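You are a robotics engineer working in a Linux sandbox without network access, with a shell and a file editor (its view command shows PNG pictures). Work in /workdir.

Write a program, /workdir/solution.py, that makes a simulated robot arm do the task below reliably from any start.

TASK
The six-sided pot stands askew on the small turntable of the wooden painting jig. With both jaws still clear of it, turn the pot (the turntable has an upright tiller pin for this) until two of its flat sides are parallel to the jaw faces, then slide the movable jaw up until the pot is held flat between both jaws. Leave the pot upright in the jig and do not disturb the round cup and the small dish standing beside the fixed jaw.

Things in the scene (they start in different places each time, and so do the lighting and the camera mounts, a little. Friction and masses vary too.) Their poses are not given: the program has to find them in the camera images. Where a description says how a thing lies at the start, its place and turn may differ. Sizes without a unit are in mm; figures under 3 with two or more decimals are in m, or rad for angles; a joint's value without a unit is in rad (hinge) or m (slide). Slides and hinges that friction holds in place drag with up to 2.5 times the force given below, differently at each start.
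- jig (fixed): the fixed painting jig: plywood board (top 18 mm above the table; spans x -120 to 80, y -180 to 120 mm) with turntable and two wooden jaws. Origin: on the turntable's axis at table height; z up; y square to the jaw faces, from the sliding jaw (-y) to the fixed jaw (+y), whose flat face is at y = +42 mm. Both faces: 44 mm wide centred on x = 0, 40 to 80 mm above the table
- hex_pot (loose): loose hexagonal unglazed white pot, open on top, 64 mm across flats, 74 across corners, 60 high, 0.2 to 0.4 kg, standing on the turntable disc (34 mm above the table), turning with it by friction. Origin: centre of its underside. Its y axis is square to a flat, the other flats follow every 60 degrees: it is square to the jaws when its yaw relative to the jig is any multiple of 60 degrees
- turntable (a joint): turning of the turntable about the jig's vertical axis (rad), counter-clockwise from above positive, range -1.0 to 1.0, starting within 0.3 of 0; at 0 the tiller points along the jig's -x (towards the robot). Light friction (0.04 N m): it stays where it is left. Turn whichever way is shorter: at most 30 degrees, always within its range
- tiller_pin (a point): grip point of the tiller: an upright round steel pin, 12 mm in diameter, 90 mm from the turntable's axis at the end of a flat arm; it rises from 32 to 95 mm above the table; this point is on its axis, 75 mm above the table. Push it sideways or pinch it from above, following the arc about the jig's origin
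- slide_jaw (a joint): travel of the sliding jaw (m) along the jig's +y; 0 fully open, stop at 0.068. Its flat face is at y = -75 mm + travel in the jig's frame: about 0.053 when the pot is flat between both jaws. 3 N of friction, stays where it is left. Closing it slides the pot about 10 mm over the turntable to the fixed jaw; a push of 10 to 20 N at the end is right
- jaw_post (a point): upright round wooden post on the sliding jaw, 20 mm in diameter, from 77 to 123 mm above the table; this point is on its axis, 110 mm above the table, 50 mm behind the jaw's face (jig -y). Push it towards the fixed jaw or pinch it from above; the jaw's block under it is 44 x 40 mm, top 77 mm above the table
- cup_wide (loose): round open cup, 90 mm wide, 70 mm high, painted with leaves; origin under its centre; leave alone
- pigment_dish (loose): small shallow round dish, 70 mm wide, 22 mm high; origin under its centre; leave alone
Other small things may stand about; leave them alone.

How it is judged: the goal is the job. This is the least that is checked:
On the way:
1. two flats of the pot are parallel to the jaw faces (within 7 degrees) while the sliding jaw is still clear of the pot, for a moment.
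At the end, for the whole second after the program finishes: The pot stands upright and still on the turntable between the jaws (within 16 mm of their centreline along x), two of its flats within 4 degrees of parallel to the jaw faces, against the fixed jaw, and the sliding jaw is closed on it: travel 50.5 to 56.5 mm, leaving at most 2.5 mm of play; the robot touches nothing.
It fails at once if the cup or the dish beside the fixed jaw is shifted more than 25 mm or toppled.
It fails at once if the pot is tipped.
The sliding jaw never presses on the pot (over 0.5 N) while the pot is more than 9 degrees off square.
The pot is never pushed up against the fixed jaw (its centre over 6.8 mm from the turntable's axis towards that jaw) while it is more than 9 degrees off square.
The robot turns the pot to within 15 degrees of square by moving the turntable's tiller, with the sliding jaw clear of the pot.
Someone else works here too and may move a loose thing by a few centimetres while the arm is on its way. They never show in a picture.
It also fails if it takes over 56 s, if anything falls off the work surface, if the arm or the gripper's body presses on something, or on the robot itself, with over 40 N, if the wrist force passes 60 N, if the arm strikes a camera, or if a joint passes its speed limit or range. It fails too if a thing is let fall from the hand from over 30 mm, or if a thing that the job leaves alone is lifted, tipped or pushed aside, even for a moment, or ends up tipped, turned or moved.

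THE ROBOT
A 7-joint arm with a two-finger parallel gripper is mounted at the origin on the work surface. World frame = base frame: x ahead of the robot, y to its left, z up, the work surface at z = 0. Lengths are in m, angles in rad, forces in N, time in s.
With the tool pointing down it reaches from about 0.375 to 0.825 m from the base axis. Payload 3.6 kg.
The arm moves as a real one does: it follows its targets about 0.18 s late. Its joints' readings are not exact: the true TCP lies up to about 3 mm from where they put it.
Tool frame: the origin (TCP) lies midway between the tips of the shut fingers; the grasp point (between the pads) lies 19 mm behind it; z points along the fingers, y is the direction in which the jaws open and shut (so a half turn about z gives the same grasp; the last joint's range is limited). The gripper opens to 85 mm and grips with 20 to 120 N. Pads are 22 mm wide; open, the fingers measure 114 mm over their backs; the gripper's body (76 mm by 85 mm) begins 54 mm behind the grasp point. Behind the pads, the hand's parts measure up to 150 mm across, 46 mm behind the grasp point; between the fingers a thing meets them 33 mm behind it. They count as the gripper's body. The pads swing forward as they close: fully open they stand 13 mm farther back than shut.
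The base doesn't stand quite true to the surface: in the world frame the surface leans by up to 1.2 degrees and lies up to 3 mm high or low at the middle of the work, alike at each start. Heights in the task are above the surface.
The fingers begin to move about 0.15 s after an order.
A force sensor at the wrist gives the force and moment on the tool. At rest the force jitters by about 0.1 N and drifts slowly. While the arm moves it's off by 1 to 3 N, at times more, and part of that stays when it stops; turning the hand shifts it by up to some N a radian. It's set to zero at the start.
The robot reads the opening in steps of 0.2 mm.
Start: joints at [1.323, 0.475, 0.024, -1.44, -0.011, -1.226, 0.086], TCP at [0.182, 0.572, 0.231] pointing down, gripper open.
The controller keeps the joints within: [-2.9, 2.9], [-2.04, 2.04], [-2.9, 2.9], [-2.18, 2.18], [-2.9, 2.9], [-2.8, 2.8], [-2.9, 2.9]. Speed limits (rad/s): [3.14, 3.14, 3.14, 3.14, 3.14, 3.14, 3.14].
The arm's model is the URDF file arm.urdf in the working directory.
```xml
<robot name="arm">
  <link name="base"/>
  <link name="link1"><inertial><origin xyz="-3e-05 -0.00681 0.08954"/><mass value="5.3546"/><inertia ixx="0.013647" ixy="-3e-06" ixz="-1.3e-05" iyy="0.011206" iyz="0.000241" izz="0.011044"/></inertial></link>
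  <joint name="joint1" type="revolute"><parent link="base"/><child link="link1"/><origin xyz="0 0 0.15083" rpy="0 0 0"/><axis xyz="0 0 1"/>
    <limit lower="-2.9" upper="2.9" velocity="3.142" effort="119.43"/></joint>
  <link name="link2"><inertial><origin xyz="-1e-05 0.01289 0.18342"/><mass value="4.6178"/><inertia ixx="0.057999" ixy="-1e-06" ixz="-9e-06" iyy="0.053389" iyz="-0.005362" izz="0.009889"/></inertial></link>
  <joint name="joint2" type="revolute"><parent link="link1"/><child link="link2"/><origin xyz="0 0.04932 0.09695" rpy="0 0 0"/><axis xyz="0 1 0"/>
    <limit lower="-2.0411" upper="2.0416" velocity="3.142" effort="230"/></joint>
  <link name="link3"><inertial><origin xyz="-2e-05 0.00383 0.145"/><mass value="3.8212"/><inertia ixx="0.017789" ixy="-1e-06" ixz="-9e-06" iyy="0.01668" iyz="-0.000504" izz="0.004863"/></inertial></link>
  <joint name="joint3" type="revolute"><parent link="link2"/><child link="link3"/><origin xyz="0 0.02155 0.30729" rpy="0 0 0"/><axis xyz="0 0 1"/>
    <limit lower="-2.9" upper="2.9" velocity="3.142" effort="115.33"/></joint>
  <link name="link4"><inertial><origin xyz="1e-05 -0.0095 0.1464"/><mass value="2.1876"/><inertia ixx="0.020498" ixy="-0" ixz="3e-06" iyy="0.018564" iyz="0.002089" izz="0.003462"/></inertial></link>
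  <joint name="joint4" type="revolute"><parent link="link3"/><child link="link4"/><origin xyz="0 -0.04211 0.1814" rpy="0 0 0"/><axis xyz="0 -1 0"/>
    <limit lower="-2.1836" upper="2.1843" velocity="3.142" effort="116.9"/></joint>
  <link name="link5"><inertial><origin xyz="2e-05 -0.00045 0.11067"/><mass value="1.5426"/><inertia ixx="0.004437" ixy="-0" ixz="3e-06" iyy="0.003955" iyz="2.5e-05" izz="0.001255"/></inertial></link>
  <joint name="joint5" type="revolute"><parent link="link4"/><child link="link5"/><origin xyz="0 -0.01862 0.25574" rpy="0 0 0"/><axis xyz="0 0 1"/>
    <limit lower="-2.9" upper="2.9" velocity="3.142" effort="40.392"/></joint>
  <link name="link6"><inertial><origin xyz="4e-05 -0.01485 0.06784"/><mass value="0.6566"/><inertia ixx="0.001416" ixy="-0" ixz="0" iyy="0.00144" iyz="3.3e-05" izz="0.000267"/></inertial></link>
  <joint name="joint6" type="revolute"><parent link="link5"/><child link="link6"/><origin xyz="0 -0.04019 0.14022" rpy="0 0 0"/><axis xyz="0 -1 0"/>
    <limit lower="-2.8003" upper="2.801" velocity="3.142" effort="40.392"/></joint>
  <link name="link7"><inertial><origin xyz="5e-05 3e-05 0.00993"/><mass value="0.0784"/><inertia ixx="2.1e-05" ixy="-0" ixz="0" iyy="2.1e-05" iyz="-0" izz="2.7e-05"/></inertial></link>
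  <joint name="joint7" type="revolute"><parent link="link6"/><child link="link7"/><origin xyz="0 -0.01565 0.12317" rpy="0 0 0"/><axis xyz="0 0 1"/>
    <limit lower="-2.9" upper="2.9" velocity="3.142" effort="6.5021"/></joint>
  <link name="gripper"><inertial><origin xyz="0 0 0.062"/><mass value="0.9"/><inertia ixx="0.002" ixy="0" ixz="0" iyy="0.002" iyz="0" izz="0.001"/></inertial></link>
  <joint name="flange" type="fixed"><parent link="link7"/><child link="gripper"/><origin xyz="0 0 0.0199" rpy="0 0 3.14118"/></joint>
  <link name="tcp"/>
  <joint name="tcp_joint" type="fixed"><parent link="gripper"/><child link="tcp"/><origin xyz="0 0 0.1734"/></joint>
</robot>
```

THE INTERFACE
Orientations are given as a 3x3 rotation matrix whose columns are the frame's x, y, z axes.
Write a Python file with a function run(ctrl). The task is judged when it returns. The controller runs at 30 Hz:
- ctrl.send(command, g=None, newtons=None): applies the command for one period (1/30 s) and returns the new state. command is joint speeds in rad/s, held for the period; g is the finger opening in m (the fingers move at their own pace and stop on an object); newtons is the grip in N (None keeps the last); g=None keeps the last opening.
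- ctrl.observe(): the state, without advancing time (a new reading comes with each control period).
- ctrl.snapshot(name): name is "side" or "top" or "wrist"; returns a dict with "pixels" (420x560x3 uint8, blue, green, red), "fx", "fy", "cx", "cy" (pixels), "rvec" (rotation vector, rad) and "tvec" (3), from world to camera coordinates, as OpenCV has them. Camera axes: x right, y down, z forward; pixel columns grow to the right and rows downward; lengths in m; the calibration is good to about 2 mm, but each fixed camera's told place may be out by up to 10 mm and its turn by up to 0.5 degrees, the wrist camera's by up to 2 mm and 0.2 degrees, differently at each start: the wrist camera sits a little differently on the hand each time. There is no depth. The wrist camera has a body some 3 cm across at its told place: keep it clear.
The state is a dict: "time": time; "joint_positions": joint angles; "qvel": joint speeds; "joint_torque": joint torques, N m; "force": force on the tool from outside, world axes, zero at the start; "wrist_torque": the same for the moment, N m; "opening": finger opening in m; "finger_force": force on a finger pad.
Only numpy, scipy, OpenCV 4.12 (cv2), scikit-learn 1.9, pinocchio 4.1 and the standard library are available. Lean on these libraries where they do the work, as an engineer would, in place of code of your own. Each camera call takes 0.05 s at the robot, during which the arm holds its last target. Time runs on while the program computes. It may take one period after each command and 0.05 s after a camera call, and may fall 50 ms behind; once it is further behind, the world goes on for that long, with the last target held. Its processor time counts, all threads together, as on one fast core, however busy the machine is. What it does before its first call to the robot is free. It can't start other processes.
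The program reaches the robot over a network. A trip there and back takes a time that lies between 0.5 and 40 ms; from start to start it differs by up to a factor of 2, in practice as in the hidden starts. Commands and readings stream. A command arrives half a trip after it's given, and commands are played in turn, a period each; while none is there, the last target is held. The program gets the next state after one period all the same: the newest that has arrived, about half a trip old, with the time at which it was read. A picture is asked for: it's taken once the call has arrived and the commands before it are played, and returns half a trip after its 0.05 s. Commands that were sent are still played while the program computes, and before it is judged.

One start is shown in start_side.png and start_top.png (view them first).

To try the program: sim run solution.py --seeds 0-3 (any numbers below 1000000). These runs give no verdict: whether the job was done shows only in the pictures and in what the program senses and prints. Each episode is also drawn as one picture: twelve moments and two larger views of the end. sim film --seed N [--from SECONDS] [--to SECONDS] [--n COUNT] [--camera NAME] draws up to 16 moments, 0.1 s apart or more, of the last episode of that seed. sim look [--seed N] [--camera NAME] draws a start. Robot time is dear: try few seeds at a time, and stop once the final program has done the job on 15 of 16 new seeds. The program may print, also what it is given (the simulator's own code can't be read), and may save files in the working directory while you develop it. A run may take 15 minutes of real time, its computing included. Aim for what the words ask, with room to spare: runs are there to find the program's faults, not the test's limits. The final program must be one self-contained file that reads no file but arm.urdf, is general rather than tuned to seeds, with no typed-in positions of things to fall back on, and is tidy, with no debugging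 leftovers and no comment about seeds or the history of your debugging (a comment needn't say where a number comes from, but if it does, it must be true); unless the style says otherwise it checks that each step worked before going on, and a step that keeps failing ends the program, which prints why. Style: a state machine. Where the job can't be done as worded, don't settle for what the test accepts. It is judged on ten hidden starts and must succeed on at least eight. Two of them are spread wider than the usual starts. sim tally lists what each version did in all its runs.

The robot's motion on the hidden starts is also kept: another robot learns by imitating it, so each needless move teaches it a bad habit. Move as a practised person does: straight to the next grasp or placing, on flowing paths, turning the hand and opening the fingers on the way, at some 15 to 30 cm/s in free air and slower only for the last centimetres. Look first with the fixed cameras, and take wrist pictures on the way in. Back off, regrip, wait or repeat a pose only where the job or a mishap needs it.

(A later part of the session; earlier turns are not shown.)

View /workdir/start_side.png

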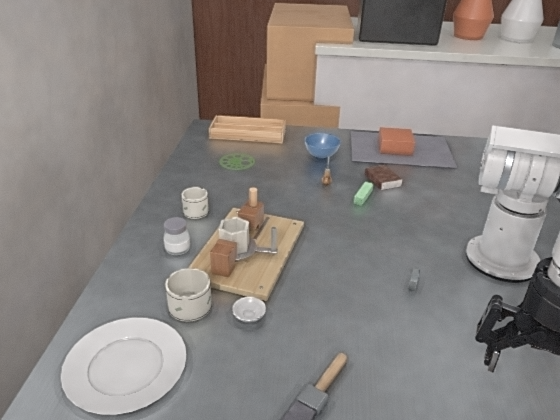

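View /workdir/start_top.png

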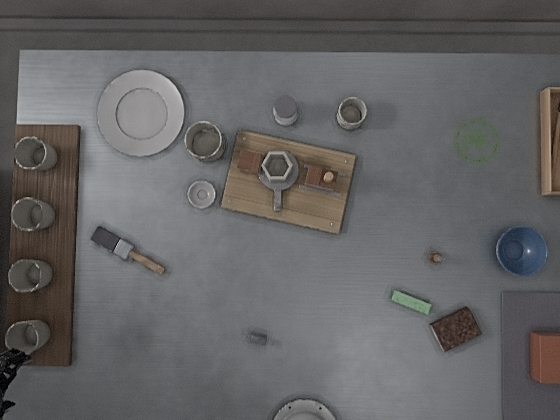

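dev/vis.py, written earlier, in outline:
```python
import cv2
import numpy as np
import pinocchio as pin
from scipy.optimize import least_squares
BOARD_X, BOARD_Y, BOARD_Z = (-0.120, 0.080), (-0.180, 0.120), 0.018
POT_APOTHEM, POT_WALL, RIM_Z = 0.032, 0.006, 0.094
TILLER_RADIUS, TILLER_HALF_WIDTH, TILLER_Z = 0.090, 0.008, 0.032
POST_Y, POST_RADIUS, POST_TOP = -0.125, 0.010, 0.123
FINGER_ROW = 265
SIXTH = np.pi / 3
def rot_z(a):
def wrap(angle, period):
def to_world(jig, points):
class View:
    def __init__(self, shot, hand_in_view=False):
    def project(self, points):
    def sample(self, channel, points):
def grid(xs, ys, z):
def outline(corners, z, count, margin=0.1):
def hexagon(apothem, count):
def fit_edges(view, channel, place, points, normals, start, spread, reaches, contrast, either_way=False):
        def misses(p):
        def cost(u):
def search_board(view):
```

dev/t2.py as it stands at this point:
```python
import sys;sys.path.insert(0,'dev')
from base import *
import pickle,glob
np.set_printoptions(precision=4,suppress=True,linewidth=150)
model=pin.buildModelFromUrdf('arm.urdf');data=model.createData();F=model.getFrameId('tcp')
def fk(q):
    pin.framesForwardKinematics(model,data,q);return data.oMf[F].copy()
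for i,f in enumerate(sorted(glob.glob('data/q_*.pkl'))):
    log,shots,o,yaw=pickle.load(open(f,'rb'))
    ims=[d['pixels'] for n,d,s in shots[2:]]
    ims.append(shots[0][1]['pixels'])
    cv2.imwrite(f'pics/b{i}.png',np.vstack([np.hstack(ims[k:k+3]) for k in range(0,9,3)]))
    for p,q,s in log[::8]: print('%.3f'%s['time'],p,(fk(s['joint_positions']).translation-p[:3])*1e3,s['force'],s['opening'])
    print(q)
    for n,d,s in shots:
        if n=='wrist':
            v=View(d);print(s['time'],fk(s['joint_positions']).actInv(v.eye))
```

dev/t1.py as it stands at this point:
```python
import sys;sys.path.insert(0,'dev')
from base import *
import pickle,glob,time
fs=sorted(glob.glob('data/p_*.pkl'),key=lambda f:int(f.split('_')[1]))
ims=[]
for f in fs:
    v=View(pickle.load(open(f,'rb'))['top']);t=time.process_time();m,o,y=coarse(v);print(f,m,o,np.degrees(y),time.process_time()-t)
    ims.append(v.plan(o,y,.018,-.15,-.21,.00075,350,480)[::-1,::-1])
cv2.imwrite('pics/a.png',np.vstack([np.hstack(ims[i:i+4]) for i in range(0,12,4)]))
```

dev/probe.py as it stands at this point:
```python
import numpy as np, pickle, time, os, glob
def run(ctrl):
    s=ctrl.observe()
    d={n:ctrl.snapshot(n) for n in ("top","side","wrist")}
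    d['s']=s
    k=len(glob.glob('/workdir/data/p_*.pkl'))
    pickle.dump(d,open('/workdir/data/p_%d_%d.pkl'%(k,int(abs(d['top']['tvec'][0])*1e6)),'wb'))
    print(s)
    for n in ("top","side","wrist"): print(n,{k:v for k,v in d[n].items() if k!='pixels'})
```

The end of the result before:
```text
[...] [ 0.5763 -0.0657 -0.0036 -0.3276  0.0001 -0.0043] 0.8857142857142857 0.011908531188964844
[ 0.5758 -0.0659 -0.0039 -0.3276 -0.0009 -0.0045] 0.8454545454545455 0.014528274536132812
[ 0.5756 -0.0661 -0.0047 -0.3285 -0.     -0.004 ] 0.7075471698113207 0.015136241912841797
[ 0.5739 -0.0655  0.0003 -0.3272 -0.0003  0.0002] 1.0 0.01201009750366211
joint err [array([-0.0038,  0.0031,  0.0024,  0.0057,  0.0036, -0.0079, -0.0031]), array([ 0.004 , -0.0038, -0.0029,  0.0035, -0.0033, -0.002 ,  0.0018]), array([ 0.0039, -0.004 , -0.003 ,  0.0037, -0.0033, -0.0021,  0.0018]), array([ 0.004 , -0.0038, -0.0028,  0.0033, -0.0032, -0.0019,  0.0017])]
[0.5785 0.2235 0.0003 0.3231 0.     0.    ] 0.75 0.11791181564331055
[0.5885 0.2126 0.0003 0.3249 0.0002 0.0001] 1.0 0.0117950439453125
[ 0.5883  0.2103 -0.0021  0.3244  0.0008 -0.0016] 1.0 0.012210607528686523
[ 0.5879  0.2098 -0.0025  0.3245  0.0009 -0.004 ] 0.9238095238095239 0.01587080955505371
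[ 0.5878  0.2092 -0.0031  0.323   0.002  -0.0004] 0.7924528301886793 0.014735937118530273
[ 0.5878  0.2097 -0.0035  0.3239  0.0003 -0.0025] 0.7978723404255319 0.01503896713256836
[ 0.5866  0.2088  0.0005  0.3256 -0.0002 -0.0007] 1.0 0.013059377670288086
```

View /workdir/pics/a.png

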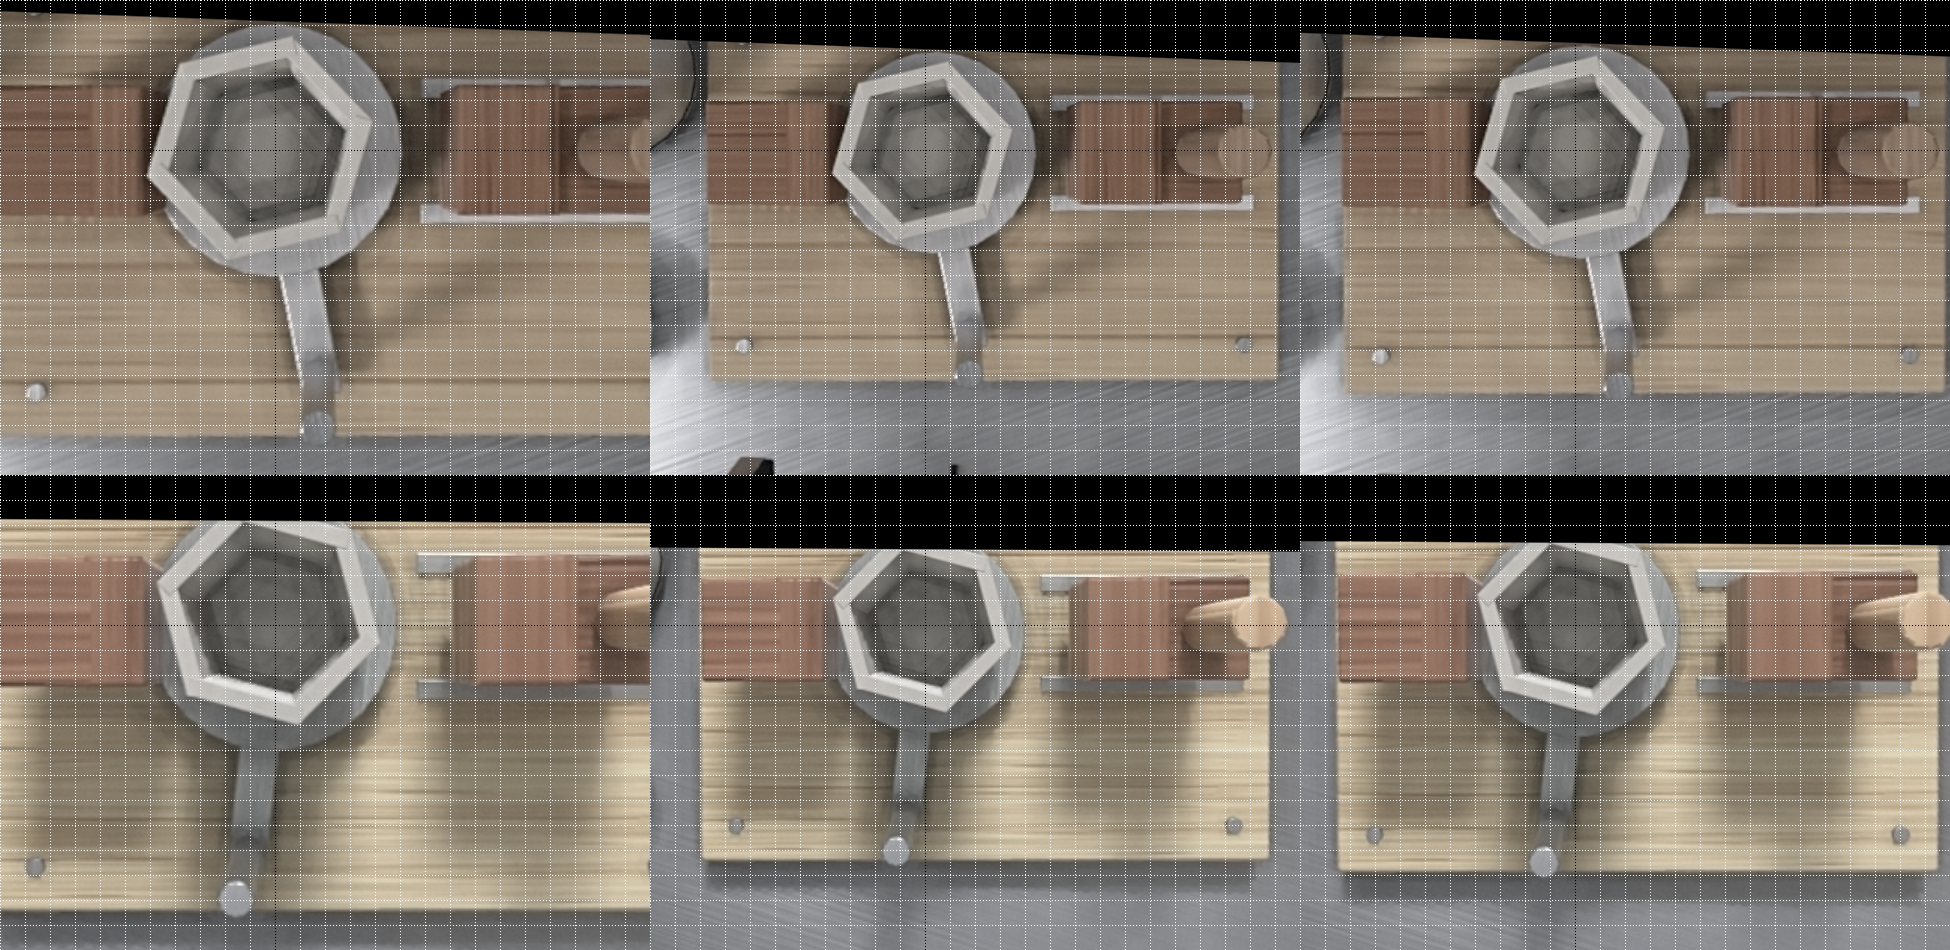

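```bash
cd /workdir; cat > dev/t4.py <<'E'
import sys;sys.path.insert(0,'dev')
from vis import *
import pickle,glob,time
np.set_printoptions(precision=4,suppress=True,linewidth=150)
ims=[]
for i,f in enumerate(sorted(glob.glob('data/q_*.pkl'))):
    log,shots,o,yaw=pickle.load(open(f,'rb'))
    v=View(shots[0][1]);j0=search_board(v);j0,s=fit_board(v,j0,[.05,.05,.001,.1,.001,.001],(.02,.008))
    corners = np.array([(BOARD_X[i], BOARD_Y[j]) for i, j in ((0, 0), (1, 0), (1, 1), (0, 1))])
    P,N=outline(corners,BOARD_Z,300,0)
    for k in (0,5,6):
        v=View(shots[k][1],k>0);j=j0
        if k: j,s=fit_board(v,j0,[.02,.02,.005,.02,.01,.01],(.025,.006,.003))
        R=P[:,None]+np.linspace(-.012,.012,49)[None,:,None]*N[:,None]
        W=to_world(j,R)
        a=v.sample(v.pixels,W).transpose(1,0,2).copy();b=np.nan_to_num(v.sample(v.wood,W)).T
        b=np.repeat(np.uint8(np.clip(b*1200+60,0,255))[...,None],3,2)
        a[24,::6]=(0,0,255);b[24,::6]=(0,0,255)
        ims+=[a,b]
cv2.imwrite('pics/a.png',cv2.resize(np.vstack(ims),None,fx=1.5,fy=2))
E
python dev/t4.py
```

View /workdir/pics/a.png

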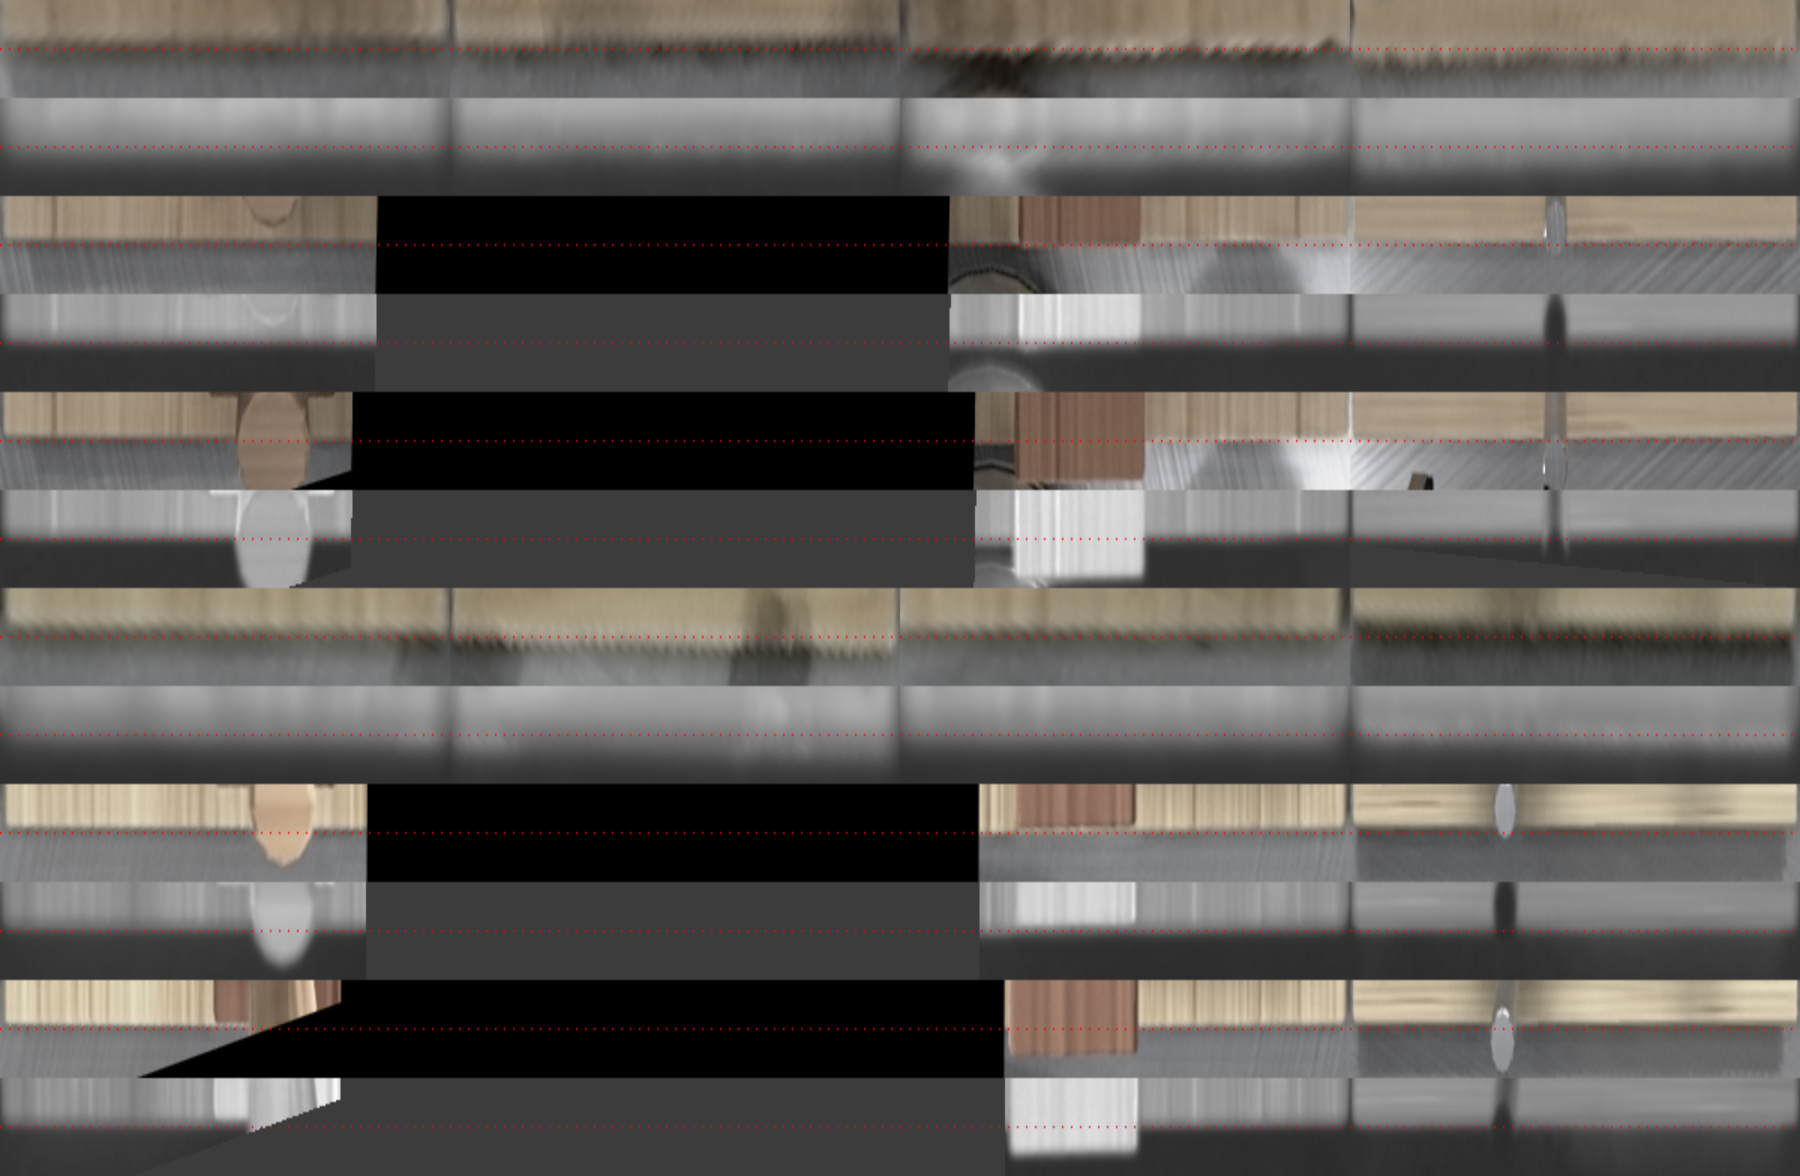

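```bash
cd /workdir; cat > solution.py <<'E'
"""Square the hexagonal pot with the turntable's tiller, then close the jig's sliding jaw on it.

The top camera finds the jig; wrist pictures taken on the way in refine it. The arm's path is a
sum of overlapping smooth strokes, so corners and corrections blend into one flowing motion.
Units are m, rad, s and N. A hand pose is (x, y, z, yaw) with the fingers pointing down.
"""
import os
from collections import Counter

import cv2
import numpy as np
import pinocchio as pin
from scipy.optimize import least_squares, lsq_linear

# The jig and the pot, in the jig's frame.
BOARD_X, BOARD_Y, BOARD_TOP = (-0.120, 0.080), (-0.180, 0.120), 0.018
POT_APOTHEM, POT_WALL, POT_TOP = 0.032, 0.006, 0.094
TILLER_RADIUS, TILLER_HALF_WIDTH, TILLER_TOP, TILLER_RANGE = 0.090, 0.008, 0.032, 1.0
PIN_DIAMETER = 0.012
POST_Y, POST_DIAMETER, POST_TOP = -0.125, 0.020, 0.123
BLOCK_HALF_WIDTH, BLOCK_HALF_LENGTH, BLOCK_TOP = 0.022, 0.020, 0.077
CLOSED_TRAVEL = 0.053
SIXTH = np.pi / 3

# The robot.
PERIOD = 1 / 30
HOME = np.array([1.323, 0.475, 0.024, -1.44, -0.011, -1.226, 0.086])
JOINT_LIMITS = np.array([2.9, 2.04, 2.9, 2.18, 2.9, 2.8, 2.9]) - 0.04
JOINT_SPEED = 2.0
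BASE_CLEARANCE = 0.43
FINGER_ROW = 265  # wrist pictures show the fingers below this row

# The motion: fingertip heights above the table, finger openings, speeds and forces.
LOOK_HEIGHT, CROSS_HEIGHT, PIN_HEIGHT, POST_HEIGHT = 0.170, 0.148, 0.066, 0.094
PIN_OPENING, PIN_RELEASE, POST_OPENING = 0.036, 0.028, 0.042
PIN_GRIP, POST_GRIP = 20.0, 40.0
CRUISE_SPEED, CREEP_SPEED = 0.29, 0.008
CLAMP_FORCE, BUMP_FORCE = 15.0, 20.0

# What counts as done.
TURN_TOLERANCE, SQUARE_TOLERANCE = np.radians(1.5), np.radians(3.5)
CENTRE_TOLERANCE, TRAVEL_TOLERANCE = 0.016, 0.004
MAX_FAILURES = 3
TIME_LIMIT = 48.0


# ---------------------------------------------------------------------------------- geometry

def rot_z(angle):
    c, s = np.cos(angle), np.sin(angle)
    return np.array([[c, -s, 0.0], [s, c, 0.0], [0.0, 0.0, 1.0]])


def wrap(angle, period):
    return (angle + period / 2) % period - period / 2


def to_world(jig, points):
    """Jig-frame points in the world. A jig pose is (x, y, z, yaw, lean about x, lean about y)."""
    rotation = pin.exp3(np.array([jig[4], jig[5], 0.0])) @ rot_z(jig[3])
    return np.asarray(points) @ rotation.T + jig[:3]


def grid(xs, ys, z):
    x, y = np.meshgrid(xs, ys, indexing="ij")
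    return np.stack([x, y, np.full_like(x, z)], -1)


def outline(corners, z, per_side, margin):
    """Points along a level, counter-clockwise polygon, and their outward normals."""
    starts = np.column_stack([corners, np.full(len(corners), z)])
    sides = np.roll(starts, -1, 0) - starts
    shares = np.linspace(margin, 1 - margin, per_side)[None, :, None]
    normals = np.cross(sides, [0.0, 0.0, 1.0]) / np.linalg.norm(sides, axis=1, keepdims=True)
    return (starts[:, None] + shares * sides[:, None]).reshape(-1, 3), np.repeat(normals, per_side, 0)


def hexagon(apothem):
    angles = SIXTH * np.arange(6)
    corners = apothem / np.cos(SIXTH / 2) * np.column_stack([np.cos(angles), np.sin(angles)])
    return outline(corners, POT_TOP, 10, 0.15)


# -------------------------------------------------------------------------------- perception

class View:
    """One calibrated picture, with the colour channels that tell the jig's parts apart."""

    def __init__(self, shot, rows=None):
        self.rotation = cv2.Rodrigues(np.asarray(shot["rvec"], float))[0]
        self.shift = np.asarray(shot["tvec"], float).ravel()
        self.lens = np.array([[shot["fx"], 0, shot["cx"]], [0, shot["fy"], shot["cy"]], [0, 0, 1.0]])
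        self.eye = -self.rotation.T @ self.shift
        blue, green, red = cv2.split(cv2.GaussianBlur(np.float32(shot["pixels"][:rows]), (0, 0), 0.7))
        total = blue + green + red + 30
        self.light = np.log(total)
        self.woodiness = (red - blue) / total
        self.redness = (red - green) / total
        self.warmth = (red - blue) / total.mean()  # linear in the colours, so edges stay put

    def project(self, points):
        camera = (points @ self.rotation.T + self.shift) @ self.lens.T
        return camera[..., :2] / camera[..., 2:]

    def sample(self, channel, points):
        """The channel at a 2-D array of world points; NaN outside the picture."""
        return cv2.remap(channel, np.float32(self.project(points)), None, cv2.INTER_LINEAR,
                         borderMode=cv2.BORDER_CONSTANT, borderValue=np.nan)


def fit_edges(view, channel, place, points, normals, prior, spread, reaches, contrast, any_sign=False):
    """Fit the parameters of `place` so that the model's edges lie where the channel steps down.

    Returns them with the share of the visible edge points that agree.
    """
    prior, spread = np.asarray(prior, float), np.asarray(spread, float)
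    params, half = prior, 20
    for reach in reaches:
        offsets = np.linspace(-reach, reach, 2 * half + 1)
        rays = place(params, points[:, None] + offsets[None, :, None] * normals[:, None])
        profiles = view.sample(channel, rays)
        ray_pixels = np.median(np.linalg.norm(view.project(rays[:, 0]) - view.project(rays[:, -1]), axis=1))
        gap = int(np.clip(round(2 * half / ray_pixels), 1, 8))
        drops = profiles[:, :-2 * gap] - profiles[:, 2 * gap:]
        visible = np.isfinite(drops[:, half - gap])
        drops = np.nan_to_num(np.where(np.reshape(any_sign, (-1, 1)), abs(drops), drops))
        best = drops.argmax(1)
        found = np.flatnonzero(visible & (drops.max(1) > contrast) & (best > 0) & (best < drops.shape[1] - 1))
        if len(found) < 20:
            return prior, 0.0
        before, peak, after = (drops[found, best[found] + i] for i in (-1, 0, 1))
        index = best[found] + gap + 0.5 * (before - after) / np.minimum(before - 2 * peak + after, -1e-9)
        edges = points[found] + (reach * (index / half - 1))[:, None] * normals[found]
        seen = view.project(place(params, edges))
        along = view.project(place(params, edges + np.cross(normals[found], [0.0, 0.0, 0.001]))) - seen
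        across = along[:, ::-1] * [1, -1] / np.linalg.norm(along, axis=1, keepdims=True)

        def pixel_errors(trial):
            return np.sum((view.project(place(trial, points[found])) - seen) * across, 1)

        def residuals(scaled):
            errors = pixel_errors(prior + spread * scaled)
            return np.r_[0.6 * errors / (1 + (errors / 0.7) ** 2) ** 0.25, scaled]

        params = prior + spread * least_squares(residuals, (params - prior) / spread, method="lm", ftol=1e-3).x
    return params, np.sum(abs(pixel_errors(params)) < 1.5) / visible.sum()


def search_board(view):
    """Rough jig pose: the best match of a board-sized patch of wood anywhere within reach."""
    step = 0.005
    xs, ys = np.arange(0.2, 1.0, step), np.arange(-0.6, 0.6, step)
    wood = view.sample(view.woodiness, grid(xs, ys, BOARD_TOP))
    wood = np.nan_to_num(np.clip((wood - np.nanmedian(wood)) / 0.06, 0, 1))
    span = np.arange(-42, 43) * step
    patch = grid(span, span, 0.0)
    middle = np.array([np.mean(BOARD_X), np.mean(BOARD_Y), 0.0])
    half_size = np.array([np.ptp(BOARD_X), np.ptp(BOARD_Y)]) / 2
    matches = []
    for yaw in np.radians(np.arange(-72, 73, 4)):
        beyond = np.max(abs((patch @ rot_z(yaw))[..., :2]) - half_size, -1)
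        inner, outer = (beyond < 0) & (beyond > -0.03), (beyond > 0) & (beyond < 0.02)
        kernel = np.float32(inner / inner.sum() - outer / outer.sum())
        _, score, _, (j, i) = cv2.minMaxLoc(cv2.filter2D(wood, -1, kernel, borderType=cv2.BORDER_CONSTANT))
        matches.append((score, *([xs[i], ys[j], 0.0] - rot_z(yaw) @ middle), yaw, 0.0, 0.0))
    return np.array(max(matches)[1:])


def fit_board(view, jig, spread, reaches):
    """Jig pose from the board's silhouette, or None."""
    corners = [(BOARD_X[i], BOARD_Y[j]) for i, j in ((0, 0), (1, 0), (1, 1), (0, 1))]
    points, normals = outline(corners, BOARD_TOP, 50, 0.03)
    clear_of_jaws = abs(points[:, 0]) > BLOCK_HALF_WIDTH + 0.012
    points, normals = points[clear_of_jaws], normals[clear_of_jaws]
    eye = rot_z(-jig[3]) @ (view.eye - jig[:3])
    points[np.sum((eye - points) * normals, 1) > 0, 2] = 0.0  # a side in view ends at the table
    jig, agreement = fit_edges(view, view.warmth, to_world, points, normals, jig, spread, reaches, 0.01)
    return jig if agreement > 0.55 else None


def find_tiller(view, jig):
    """Turntable angle from the grey tiller arm lying over the wood, or None."""
    angles = np.arange(-TILLER_RANGE, TILLER_RANGE, 0.005)
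    radii = np.linspace(-0.082, -0.056, 10)
    turns = np.array([rot_z(-angle) for angle in angles])

    def wood_beside_axis(distance):
        strips = grid(radii, np.array([-distance, distance]), TILLER_TOP).reshape(-1, 3)
        return view.sample(view.woodiness, to_world(jig, strips @ turns))

    steps = wood_beside_axis(TILLER_HALF_WIDTH + 0.003) - wood_beside_axis(TILLER_HALF_WIDTH - 0.003)
    scores = np.nan_to_num(np.minimum(steps, 0.1)).mean(1)
    return angles[scores.argmax()] if scores.max() > 0.015 else None


def find_travel(view, jig):
    """Sliding jaw's travel from the round top of its post and the back of its block, or None."""
    travels = np.arange(-0.006, 0.070, 0.0004)
    angles = np.linspace(0, 2 * np.pi, 32, endpoint=False)
    radial = np.column_stack([np.cos(angles), np.sin(angles), np.zeros_like(angles)])
    back = grid(np.linspace(-0.9, 0.9, 12) * BLOCK_HALF_WIDTH, [POST_Y - BLOCK_HALF_LENGTH], BLOCK_TOP)[:, 0]
    points = np.vstack([radial * POST_DIAMETER / 2 + [0.0, POST_Y, POST_TOP], back])
    normals = np.vstack([radial, np.tile([0.0, -1.0, 0.0], (len(back), 1))])
    points = points + travels[:, None, None] * [0.0, 1.0, 0.0]
    gap = 1.3 * np.linalg.norm(view.eye - to_world(jig, points[0, 0])) / view.lens[0, 0]
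    inside, outside = to_world(jig, points - gap * normals), to_world(jig, points + gap * normals)
    light = view.sample(view.light, inside) - view.sample(view.light, outside)
    red = view.sample(view.redness, inside) - view.sample(view.redness, outside)
    on_post = np.arange(len(normals)) < len(radial)
    evidence = np.tanh(np.where(on_post, light / 0.15 + abs(red) / 0.03, red / 0.015))
    scores = np.nan_to_num(evidence).mean(1)
    best = scores.argmax()
    return travels[best] if scores[best] > 0.35 and np.isfinite(evidence[best]).mean() > 0.8 else None


class PotFinder:
    """Finds the pot's bright six-sided rim."""

    STEP = 0.0015

    def __init__(self):
        span = np.arange(-27, 28) * self.STEP
        patch = grid(span, span, 0.0)
        flats = np.array([rot_z(k * SIXTH)[:, 1] for k in range(6)])
        self.templates = []
        for yaw in np.arange(-SIXTH / 2, SIXTH / 2, SIXTH / 15):
            off_rim = abs((patch @ rot_z(yaw) @ flats.T).max(-1) - POT_APOTHEM + POT_WALL / 2) - POT_WALL / 2
            rim = np.clip(0.5 - off_rim / self.STEP, 0, 1)
            self.templates.append((yaw, np.float32(np.dstack(np.gradient(rim)))))
        self.points, self.normals = (np.vstack([outer, sign * inner]) for outer, inner, sign in
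                                     zip(hexagon(POT_APOTHEM), hexagon(POT_APOTHEM - POT_WALL), (1, -1)))
        self.on_outside = np.arange(len(self.points)) < len(self.points) // 2

    def find(self, view, jig):
        """The pot's (x, y, skew) in the jig's frame, the skew within 30 degrees of 0, or None."""
        span = np.arange(-52, 53) * self.STEP
        light = view.sample(view.light, to_world(jig, grid(span, span, POT_TOP)))
        slopes = np.nan_to_num(np.dstack(np.gradient(light)))
        slopes /= np.linalg.norm(slopes, axis=2, keepdims=True) + 0.05
        matches = []
        for yaw, template in self.templates:
            _, score, _, (j, i) = cv2.minMaxLoc(cv2.matchTemplate(slopes, template, cv2.TM_CCORR))
            matches.append((score, span[i + len(template) // 2], span[j + len(template) // 2], 0.0, yaw))

        def place(pot, points):
            return to_world(jig, points @ rot_z(pot[3]).T + pot[:3])

        pot, agreement = fit_edges(view, view.light, place, self.points, self.normals, max(matches)[1:],
                                   (0.005, 0.005, 0.002, 0.1), (0.0035, 0.002), 0.03, self.on_outside)
        return np.array([pot[0], pot[1], wrap(pot[3], SIXTH)]) if agreement > 0.5 else None


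# ------------------------------------------------------------------------------------ motion

def ease(share, ramp):
    """Progress of a stroke that speeds up and slows down smoothly, each for `ramp` of its time."""
    if share > 0.5:
        return 1 - ease(1 - share, ramp)
    if share > ramp:
        return (share - ramp / 2) / (1 - ramp)
    return (share - ramp / np.pi * np.sin(np.pi * share / ramp)) / 2 / (1 - ramp)


class Stroke:
    """A displacement of the hand pose, path(0) = 0 to path(1), played over a span of time."""

    def __init__(self, path, start, duration, ramp):
        self.path, self.start, self.end, self.ramp = path, start, start + duration, ramp

    def at(self, clock):
        return self.path(ease(np.clip((clock - self.start) / (self.end - self.start), 0, 1), self.ramp))


class Arm:
    """Streams the sum of the running strokes to the controller."""

    def __init__(self, ctrl):
        urdf = os.path.join(os.path.dirname(os.path.abspath(__file__)), "arm.urdf")
        self.model = pin.buildModelFromUrdf(urdf if os.path.exists(urdf) else "arm.urdf")
        self.data = self.model.createData()
        self.tcp = self.model.getFrameId("tcp")
        self.ctrl = ctrl
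        self.state = ctrl.observe()
        # The controller's targets start from the home pose, which the first reading misses slightly.
        reading = np.array(self.state["joint_positions"])
        self.joints = HOME.copy() if abs(reading - HOME).max() < 0.02 else reading
        self.base = self.pose_at(self.joints)
        self.strokes = []
        self.clock = 0.0
        self.opening = self.grip = None

    def frame_at(self, joints):
        pin.framesForwardKinematics(self.model, self.data, joints)
        return self.data.oMf[self.tcp].copy()

    def pose_at(self, joints):
        frame = self.frame_at(joints)
        return np.r_[frame.translation, np.arctan2(frame.rotation[1, 0], frame.rotation[0, 0])]

    @property
    def pose(self):
        return self.pose_at(np.asarray(self.state["joint_positions"]))

    @property
    def force(self):
        return np.array(self.state["force"])

    @property
    def target(self):
        return self.base + sum(stroke.at(self.clock) for stroke in self.strokes)

    @property
    def goal(self):
        """Where the hand will be once all strokes are over."""
        return self.base + sum(stroke.path(1.0) for stroke in self.strokes)

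    @property
    def time_left(self):
        return max([stroke.end - self.clock for stroke in self.strokes], default=0.0)

    def add_stroke(self, path, duration, delay=0.0, ramp=0.5):
        self.strokes.append(Stroke(path, self.clock + delay, duration, ramp))

    def move_by(self, shift, duration, delay=0.0):
        shift = np.array(shift, float)
        self.add_stroke(lambda progress: progress * shift, duration, delay)

    def move_to(self, pose, duration, delay=0.0):
        self.move_by(pose - self.goal, duration, delay)

    def travel_to(self, pose):
        """A long move at cruising speed: straight, but bowed outwards if it passes near the base."""
        start = self.goal
        shift = pose - start
        middle = start[:2] + shift[:2] / 2
        radius = np.linalg.norm(middle)
        bow = np.r_[middle / radius * max(0.0, BASE_CLEARANCE - radius), 0.0, 0.0]
        ramp_time = 0.6
        duration = max(np.linalg.norm(shift[:3]) / CRUISE_SPEED, ramp_time) + ramp_time
        self.add_stroke(lambda progress: progress * shift + 4 * progress * (1 - progress) * bow,
                        duration, ramp=ramp_time / duration)

    def halt(self):
        """Drop all strokes and hold the hand where it is now."""
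        self.base, self.strokes = self.pose, []

    def set_fingers(self, opening, grip=None):
        self.opening, self.grip = opening, grip

    def joints_for(self, pose):
        """Next joint targets. At a joint limit the hand's tilt gives way before its position."""
        wanted = rot_z(pose[3]) @ np.diag([1.0, -1.0, -1.0])
        weights = np.array([1.0, 1.0, 1.0, 0.05, 0.05, 0.05])
        low = np.maximum(-JOINT_LIMITS, self.joints - JOINT_SPEED * PERIOD)
        high = np.minimum(JOINT_LIMITS, self.joints + JOINT_SPEED * PERIOD)
        joints = self.joints
        for _ in range(2):
            frame = self.frame_at(joints)
            error = np.r_[pose[:3] - frame.translation, pin.log3(wanted @ frame.rotation.T)]
            jacobian = pin.computeFrameJacobian(self.model, self.data, joints, self.tcp, pin.LOCAL_WORLD_ALIGNED)
            damping = np.diag([1.0, 1.0, 3.0, 1.0, 1.0, 1.0, 1.0]) * 0.002  # keeps the elbow upright
            joints = joints + lsq_linear(np.vstack([weights[:, None] * jacobian, damping]),
                                         np.r_[weights * error, np.zeros(7)],
                                         (low - joints, high - joints), method="bvls").x
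        return joints

    def tick(self):
        self.clock += PERIOD
        self.base = self.base + sum(stroke.path(1.0) for stroke in self.strokes if stroke.end <= self.clock)
        self.strokes = [stroke for stroke in self.strokes if stroke.end > self.clock]
        joints = self.joints_for(self.target)
        self.state = self.ctrl.send((joints - self.joints) / PERIOD, self.opening, self.grip)
        self.joints = joints

    def run_until(self, condition, timeout):
        """Keep moving until the condition holds; False on a timeout. A bump stops the hand."""
        deadline, unloaded = self.clock + timeout, self.force
        while not condition():
            if self.clock > deadline:
                return False
            self.tick()
            if np.linalg.norm(self.force - unloaded) > BUMP_FORCE and np.linalg.norm(self.force) > BUMP_FORCE:
                self.halt()
                raise StepFailed("the hand met an unexpected force")
        return True

    def play(self, leaving=0.0):
        """Play the strokes until only `leaving` seconds of them remain."""
        self.run_until(lambda: self.time_left <= leaving, np.inf)

    def settle(self, tolerance):
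        """Play the strokes out and let the lagging arm catch up."""
        self.play()
        self.run_until(lambda: np.linalg.norm((self.pose - self.target)[:3]) < tolerance, 0.4)


# ----------------------------------------------------------------------------- state machine

class StepFailed(Exception):
    """A step did not have its intended effect."""


class JobImpossible(Exception):
    """Trying again would not help."""


def require(measurement, what):
    if measurement is None:
        raise StepFailed(f"could not see {what}")
    return measurement


class Job:
    """Each state is a method that returns the next state, or None when the job is done."""

    def __init__(self, ctrl):
        self.ctrl = ctrl
        self.pot_finder = PotFinder()
        self.arm = Arm(ctrl)
        self.jig = self.tiller = self.travel = self.pot = None
        self.unloaded_force = np.zeros(3)

    def run(self):
        state, failures = self.survey, Counter()
        while state is not None:
            try:
                if self.arm.state["time"] > TIME_LIMIT:
                    raise JobImpossible("out of time")
                state = state()
            except StepFailed as failure:
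                name = state.__name__
                failures[name] += 1
                print(f"{name}: {failure}")
                if failures[name] >= MAX_FAILURES:
                    return self.give_up(f"{name} failed {MAX_FAILURES} times, last because: {failure}")
                state = self.survey if self.jig is None else self.recover
            except JobImpossible as reason:
                return self.give_up(reason)
        print(f"Done: pot {np.degrees(self.pot[2]):+.1f} deg off square and {1000 * self.pot[0]:+.1f} mm off "
              f"the centreline, jaw travel {1000 * self.travel:.1f} mm.")

    def give_up(self, reason):
        print(f"Stopped: {reason}.")
        if self.jig is not None:
            try:
                self.lift_clear()
            except StepFailed as failure:
                print(f"Could not lift the hand clear: {failure}.")

    # Helpers.

    def over_pin(self, height, tiller=None):
        """Hand pose on the tiller pin's axis, the fingers shutting along the pin's arc."""
        tiller = self.tiller if tiller is None else tiller
        return np.r_[to_world(self.jig, rot_z(tiller) @ [-TILLER_RADIUS, 0.0, height]), self.jig[3] + tiller]

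    def over_post(self, height, travel=None):
        """Hand pose on the jaw post's axis, the fingers shutting along the slide."""
        travel = self.travel if travel is None else travel
        return np.r_[to_world(self.jig, [0.0, POST_Y + travel, height]), self.jig[3]]

    def wrist_view(self):
        return View(self.ctrl.snapshot("wrist"), FINGER_ROW)

    def look_at_pot(self, view):
        self.pot = require(self.pot_finder.find(view, self.jig), "the pot")
        return self.pot[2]

    def look_at_post(self, view):
        """Update the jaw's travel if the post is in the picture."""
        travel = find_travel(view, self.jig)
        if travel is not None:
            self.travel = travel

    def pinch(self, diameter, grip, what):
        arm = self.arm
        arm.play(leaving=0.1)
        arm.set_fingers(0.0, grip)
        arm.play()
        self.unloaded_force = arm.force
        arm.run_until(lambda: arm.state["finger_force"] > grip / 4 and arm.state["opening"] < diameter + 0.002, 1.0)
        if abs(arm.state["opening"] - diameter) > 0.003:
            raise StepFailed(f"the fingers shut to {1000 * arm.state['opening']:.0f} mm, not on the {what}")

    def let_go(self, opening):
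        arm = self.arm
        loose = min(arm.state["opening"] + 0.003, opening - 0.002)
        arm.set_fingers(opening)
        if not arm.run_until(lambda: arm.state["opening"] > loose, 1.0):
            raise StepFailed("the fingers did not open")

    def lift_clear(self):
        arm = self.arm
        arm.play()
        self.let_go(PIN_RELEASE if arm.state["opening"] < PIN_DIAMETER + 0.004 else POST_OPENING)
        arm.move_by([0.0, 0.0, max(0.0, self.jig[2] + LOOK_HEIGHT - arm.goal[2]), 0.0], 0.8)
        arm.play()

    # States.

    def survey(self):
        """Find the jig, its tiller and its sliding jaw with the top camera."""
        view = View(self.ctrl.snapshot("top"))
        jig = require(fit_board(view, search_board(view), (0.05, 0.05, 0.003, 0.1, 0.001, 0.001), (0.02, 0.008)),
                      "the jig")
        self.tiller = require(find_tiller(view, jig), "the tiller")
        self.jig, self.travel = jig, 0.0
        self.look_at_post(view)
        return self.approach

    def approach(self):
        """Swing over the tiller pin and measure the jig with the wrist camera while arriving."""
        arm = self.arm
        arm.set_fingers(PIN_OPENING)
        arm.travel_to(self.over_pin(LOOK_HEIGHT))
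        arm.play(leaving=0.2)
        view = self.wrist_view()
        self.jig = require(fit_board(view, self.jig, (0.02, 0.02, 0.005, 0.02, 0.01, 0.01), (0.028, 0.007, 0.003)),
                           "the jig's board")
        self.tiller = require(find_tiller(view, self.jig), "the tiller")
        self.look_at_post(view)
        skew = self.look_at_pot(view)
        return self.take_pin if abs(skew) > SQUARE_TOLERANCE else self.take_post

    def take_pin(self):
        """Come down on the tiller pin and pinch it."""
        arm = self.arm
        if self.travel > CLOSED_TRAVEL - 0.015:
            raise JobImpossible("the pot is askew and the sliding jaw is too close for it to turn")
        arm.move_to(self.over_pin(LOOK_HEIGHT), 0.45)
        arm.move_to(self.over_pin(PIN_HEIGHT), 0.95)
        self.pinch(PIN_DIAMETER, PIN_GRIP, "tiller pin")
        return self.turn_pot

    def turn_pot(self):
        """Carry the pin along its arc until the wrist camera sees the pot square."""
        skew = self.look_at_pot(self.wrist_view())
        for _ in range(MAX_FAILURES):
            turn = -skew
            if abs(self.tiller + turn) > TILLER_RANGE - 0.05:
                turn -= np.copysign(SIXTH, turn)
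            self.swing_tiller(turn)
            skew = self.look_at_pot(self.wrist_view())
            if abs(skew) < TURN_TOLERANCE:
                return self.leave_pin
        raise StepFailed(f"the pot is still {np.degrees(skew):+.1f} deg off square")

    def swing_tiller(self, turn):
        first = self.tiller
        start = self.over_pin(PIN_HEIGHT)
        self.tiller += turn
        self.arm.add_stroke(lambda progress: self.over_pin(PIN_HEIGHT, first + progress * turn) - start,
                            0.3 + abs(turn))
        self.arm.settle(0.001)

    def leave_pin(self):
        """Let go of the pin and start rising."""
        arm = self.arm
        self.let_go(PIN_RELEASE)
        arm.move_to(self.over_pin(CROSS_HEIGHT), 0.65)
        arm.play(leaving=0.38)
        return self.take_post

    def take_post(self):
        """Cross to the jaw's post, check on the way that the pot is square, and pinch the post."""
        arm = self.arm
        crossing = self.over_post(CROSS_HEIGHT)
        arm.move_to(crossing, max(0.8, 2 * np.linalg.norm((crossing - arm.goal)[:3]) / (1.1 * CRUISE_SPEED)))
        arm.set_fingers(POST_OPENING)
        arm.play(leaving=0.3)
        view = self.wrist_view()
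        skew = self.look_at_pot(view)
        if abs(skew) > SQUARE_TOLERANCE:
            raise StepFailed(f"the pot is {np.degrees(skew):+.1f} deg off square")
        self.look_at_post(view)
        self.travel = max(self.travel, 0.002)  # so that the pinch cannot pull the jaw against its open stop
        arm.move_to(self.over_post(CROSS_HEIGHT), 0.3)
        arm.move_to(self.over_post(POST_HEIGHT), 0.7)
        self.pinch(POST_DIAMETER, POST_GRIP, "jaw post")
        return self.close_jaw

    def close_jaw(self):
        """Slide the jaw up, creeping the last millimetres until the pot is clamped."""
        arm = self.arm
        start = self.over_post(POST_HEIGHT, 0.0)
        forward = self.over_post(POST_HEIGHT, 1.0) - start
        duration = 0.9
        arm.move_by(forward * max(0.0, CLOSED_TRAVEL - 0.004 - CREEP_SPEED * duration - self.travel), duration)
        deadline, held = arm.clock + 5.0, 0
        while held < 4:
            push = (self.unloaded_force - arm.force) @ forward[:3]
            self.travel = (arm.pose - start)[:3] @ forward[:3]
            if push > 2 * CLAMP_FORCE or arm.clock > deadline or self.travel > CLOSED_TRAVEL + 2 * TRAVEL_TOLERANCE:
                arm.halt()
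                raise StepFailed(f"the jaw stands at {1000 * self.travel:.1f} mm with a push of {push:.0f} N")
            held = held + 1 if push > CLAMP_FORCE - 2 and self.travel > CLOSED_TRAVEL - TRAVEL_TOLERANCE else 0
            arm.base = arm.base + forward * CREEP_SPEED * PERIOD * np.clip((CLAMP_FORCE - push) / 5, -1, 1)
            arm.tick()
        return self.withdraw

    def withdraw(self):
        """Let go, rise clear, and check the result with the wrist camera."""
        arm = self.arm
        self.let_go(POST_OPENING)
        arm.move_to(self.over_post(LOOK_HEIGHT), 0.65)
        arm.move_by(np.r_[rot_z(self.jig[3]) @ [-0.04, 0.0, 0.0], 0.0], 0.5, delay=0.3)
        arm.settle(0.01)
        view = self.wrist_view()
        skew = self.look_at_pot(view)
        self.look_at_post(view)
        if abs(self.pot[0]) > CENTRE_TOLERANCE:
            raise JobImpossible(f"the pot is clamped {1000 * self.pot[0]:+.0f} mm off the jaws' centreline")
        if abs(skew) > SQUARE_TOLERANCE or abs(self.travel - CLOSED_TRAVEL) > TRAVEL_TOLERANCE:
            raise StepFailed(f"the pot is {np.degrees(skew):+.1f} deg off square, "
                             f"the jaw at {1000 * self.travel:.1f} mm")
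        return None

    def recover(self):
        """Get clear of the jig, then look again; the new picture decides which step is due."""
        self.lift_clear()
        return self.approach


def run(ctrl):
    cv2.setNumThreads(1)
    Job(ctrl).run()
E
cat > dev/t5.py <<'E'
import sys;sys.path.insert(0,'.')
from solution import *
import pickle,glob,time
cv2.setNumThreads(1)
np.set_printoptions(precision=4,suppress=True,linewidth=170)
pf=PotFinder()
def top(d):
    v=View(d);j=fit_board(v,search_board(v),(0.05, 0.05, 0.003, 0.1, 0.001, 0.001), (0.02, 0.008));print('TOP',j,find_tiller(v,j),find_travel(v,j),pf.find(v,j));return j
for f in sorted(glob.glob('data/p_*.pkl')): top(pickle.load(open(f,'rb'))['top'])
for i,f in enumerate(sorted(glob.glob('data/q_*.pkl'))):
    log,shots,o,yaw=pickle.load(open(f,'rb'))
    j0=top(shots[0][1])
    for k,(n,d,st) in enumerate(shots):
        if n!='wrist':continue
        t=time.time();v=View(d,265);j=fit_board(v,j0,[.02,.02,.005,.02,.01,.01],(.028,.007,.003));print(j,find_tiller(v,j),find_travel(v,j),pf.find(v,j),round(time.time()-t,3))
E
python dev/t5.py
```

```text
TOP [ 0.5829 -0.0624 -0.0017 -0.346   0.     -0.    ] 0.20000000000000107 0.010000000000000007 [-0.0004  0.0012 -0.2914]
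TOP [ 0.5383 -0.1122 -0.0028 -0.251   0.     -0.    ] 0.020000000000000906 0.0012000000000000031 [ 0.0001  0.0016 -0.2928]
TOP [ 0.5029 -0.0599 -0.0024 -0.3277  0.     -0.    ] -0.2049999999999993 0.012800000000000008 [-0.0032 -0.002  -0.4664]
TOP [ 0.5812  0.2245 -0.0033  0.3146 -0.      0.    ] -0.11499999999999921 0.006000000000000005 [ 0.0009 -0.0005  0.2473]
TOP [ 0.5853 -0.0337  0.0006 -0.2875 -0.      0.    ] 0.07000000000000095 0.007600000000000006 [-0.0034 -0.003  -0.4404]
TOP [ 0.534   0.1316 -0.0046 -0.301  -0.     -0.    ] 0.07000000000000095 0.004800000000000004 [ 0.0006 -0.002  -0.5077]
TOP [ 0.5857  0.0218 -0.0004  0.0574  0.     -0.    ] -0.23999999999999932 0.006000000000000005 [-0.001  -0.001   0.3124]
TOP [ 0.5125  0.0428 -0.0036 -0.1571  0.     -0.    ] -0.25999999999999934 0.005600000000000006 [-0.0017 -0.0028 -0.2458]
TOP [ 0.6157  0.0268 -0.0023 -0.1881  0.      0.    ] -0.1049999999999992 0.012000000000000009 [-0.0052  0.0019  0.5225]
TOP [ 0.5493  0.0015 -0.0011 -0.0828  0.     -0.    ] 0.29500000000000126 0.008000000000000005 [-0.0005 -0.0002  0.3117]
TOP [ 0.6007  0.2009 -0.0007  0.1979 -0.     -0.    ] 0.22500000000000098 0.005200000000000005 [-0.0017  0.0002 -0.5206]
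TOP [ 0.5262 -0.1156 -0.0015  0.1901  0.     -0.    ] 0.1250000000000009 0.01400000000000001 [0.0009 0.003  0.5075]
TOP [ 0.5829 -0.0624 -0.0017 -0.346   0.     -0.    ] 0.20000000000000107 0.010000000000000007 [-0.0004  0.0012 -0.2914]
[ 0.5792 -0.0655 -0.0017 -0.3271 -0.0002  0.0001] 0.17000000000000104 None None 0.037
[ 0.5774 -0.0655 -0.0056 -0.3256  0.0019 -0.0034] 0.19000000000000106 None [-0.0004  0.0008 -0.2792] 0.036
[ 0.5764 -0.066  -0.0055 -0.3271  0.0013 -0.0068] 0.19000000000000106 0.009600000000000006 [-0.0003  0.0016 -0.2835] 0.035
[ 0.5761 -0.0659 -0.0055 -0.3261 -0.0002 -0.0077] 0.19000000000000106 0.011200000000000007 [-0.0001  0.0015 -0.2857] 0.034
[ 0.576  -0.0656 -0.0054 -0.3247 -0.001  -0.0072] 0.19000000000000106 None [-0.0003  0.0012 -0.2857] 0.035
[ 0.5732 -0.0654 -0.0017 -0.3274 -0.0009 -0.0006] 0.22500000000000098 0.009600000000000006 [-0.0002  0.0005 -0.2825] 0.035
TOP [ 0.5812  0.2245 -0.0033  0.3146 -0.      0.    ] -0.11499999999999921 0.006000000000000005 [ 0.0009 -0.0005  0.2473]
[ 0.5899  0.2116 -0.0034  0.3251  0.0004  0.0001] -0.11499999999999921 None [0.0001 0.0002 0.2519] 0.035
[ 0.5891  0.2103 -0.0048  0.3246  0.001  -0.001 ] -0.11999999999999922 None [0.0004 0.0007 0.2607] 0.036
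[ 0.5886  0.2098 -0.005   0.3238  0.002  -0.0039] -0.11999999999999922 0.005600000000000006 [0.0008 0.0008 0.2603] 0.039
[ 0.5883  0.2098 -0.0052  0.3246  0.0018 -0.0061] -0.11999999999999922 0.005600000000000006 [0.001  0.0007 0.2587] 0.034
[ 0.5884  0.2098 -0.0053  0.3244  0.0008 -0.003 ] -0.12499999999999922 None [0.0005 0.0009 0.2585] 0.039
[ 0.5857  0.209  -0.0032  0.3253 -0.0004 -0.0012] -0.0949999999999992 0.005600000000000006 [0.0007 0.0003 0.2617] 0.039
```

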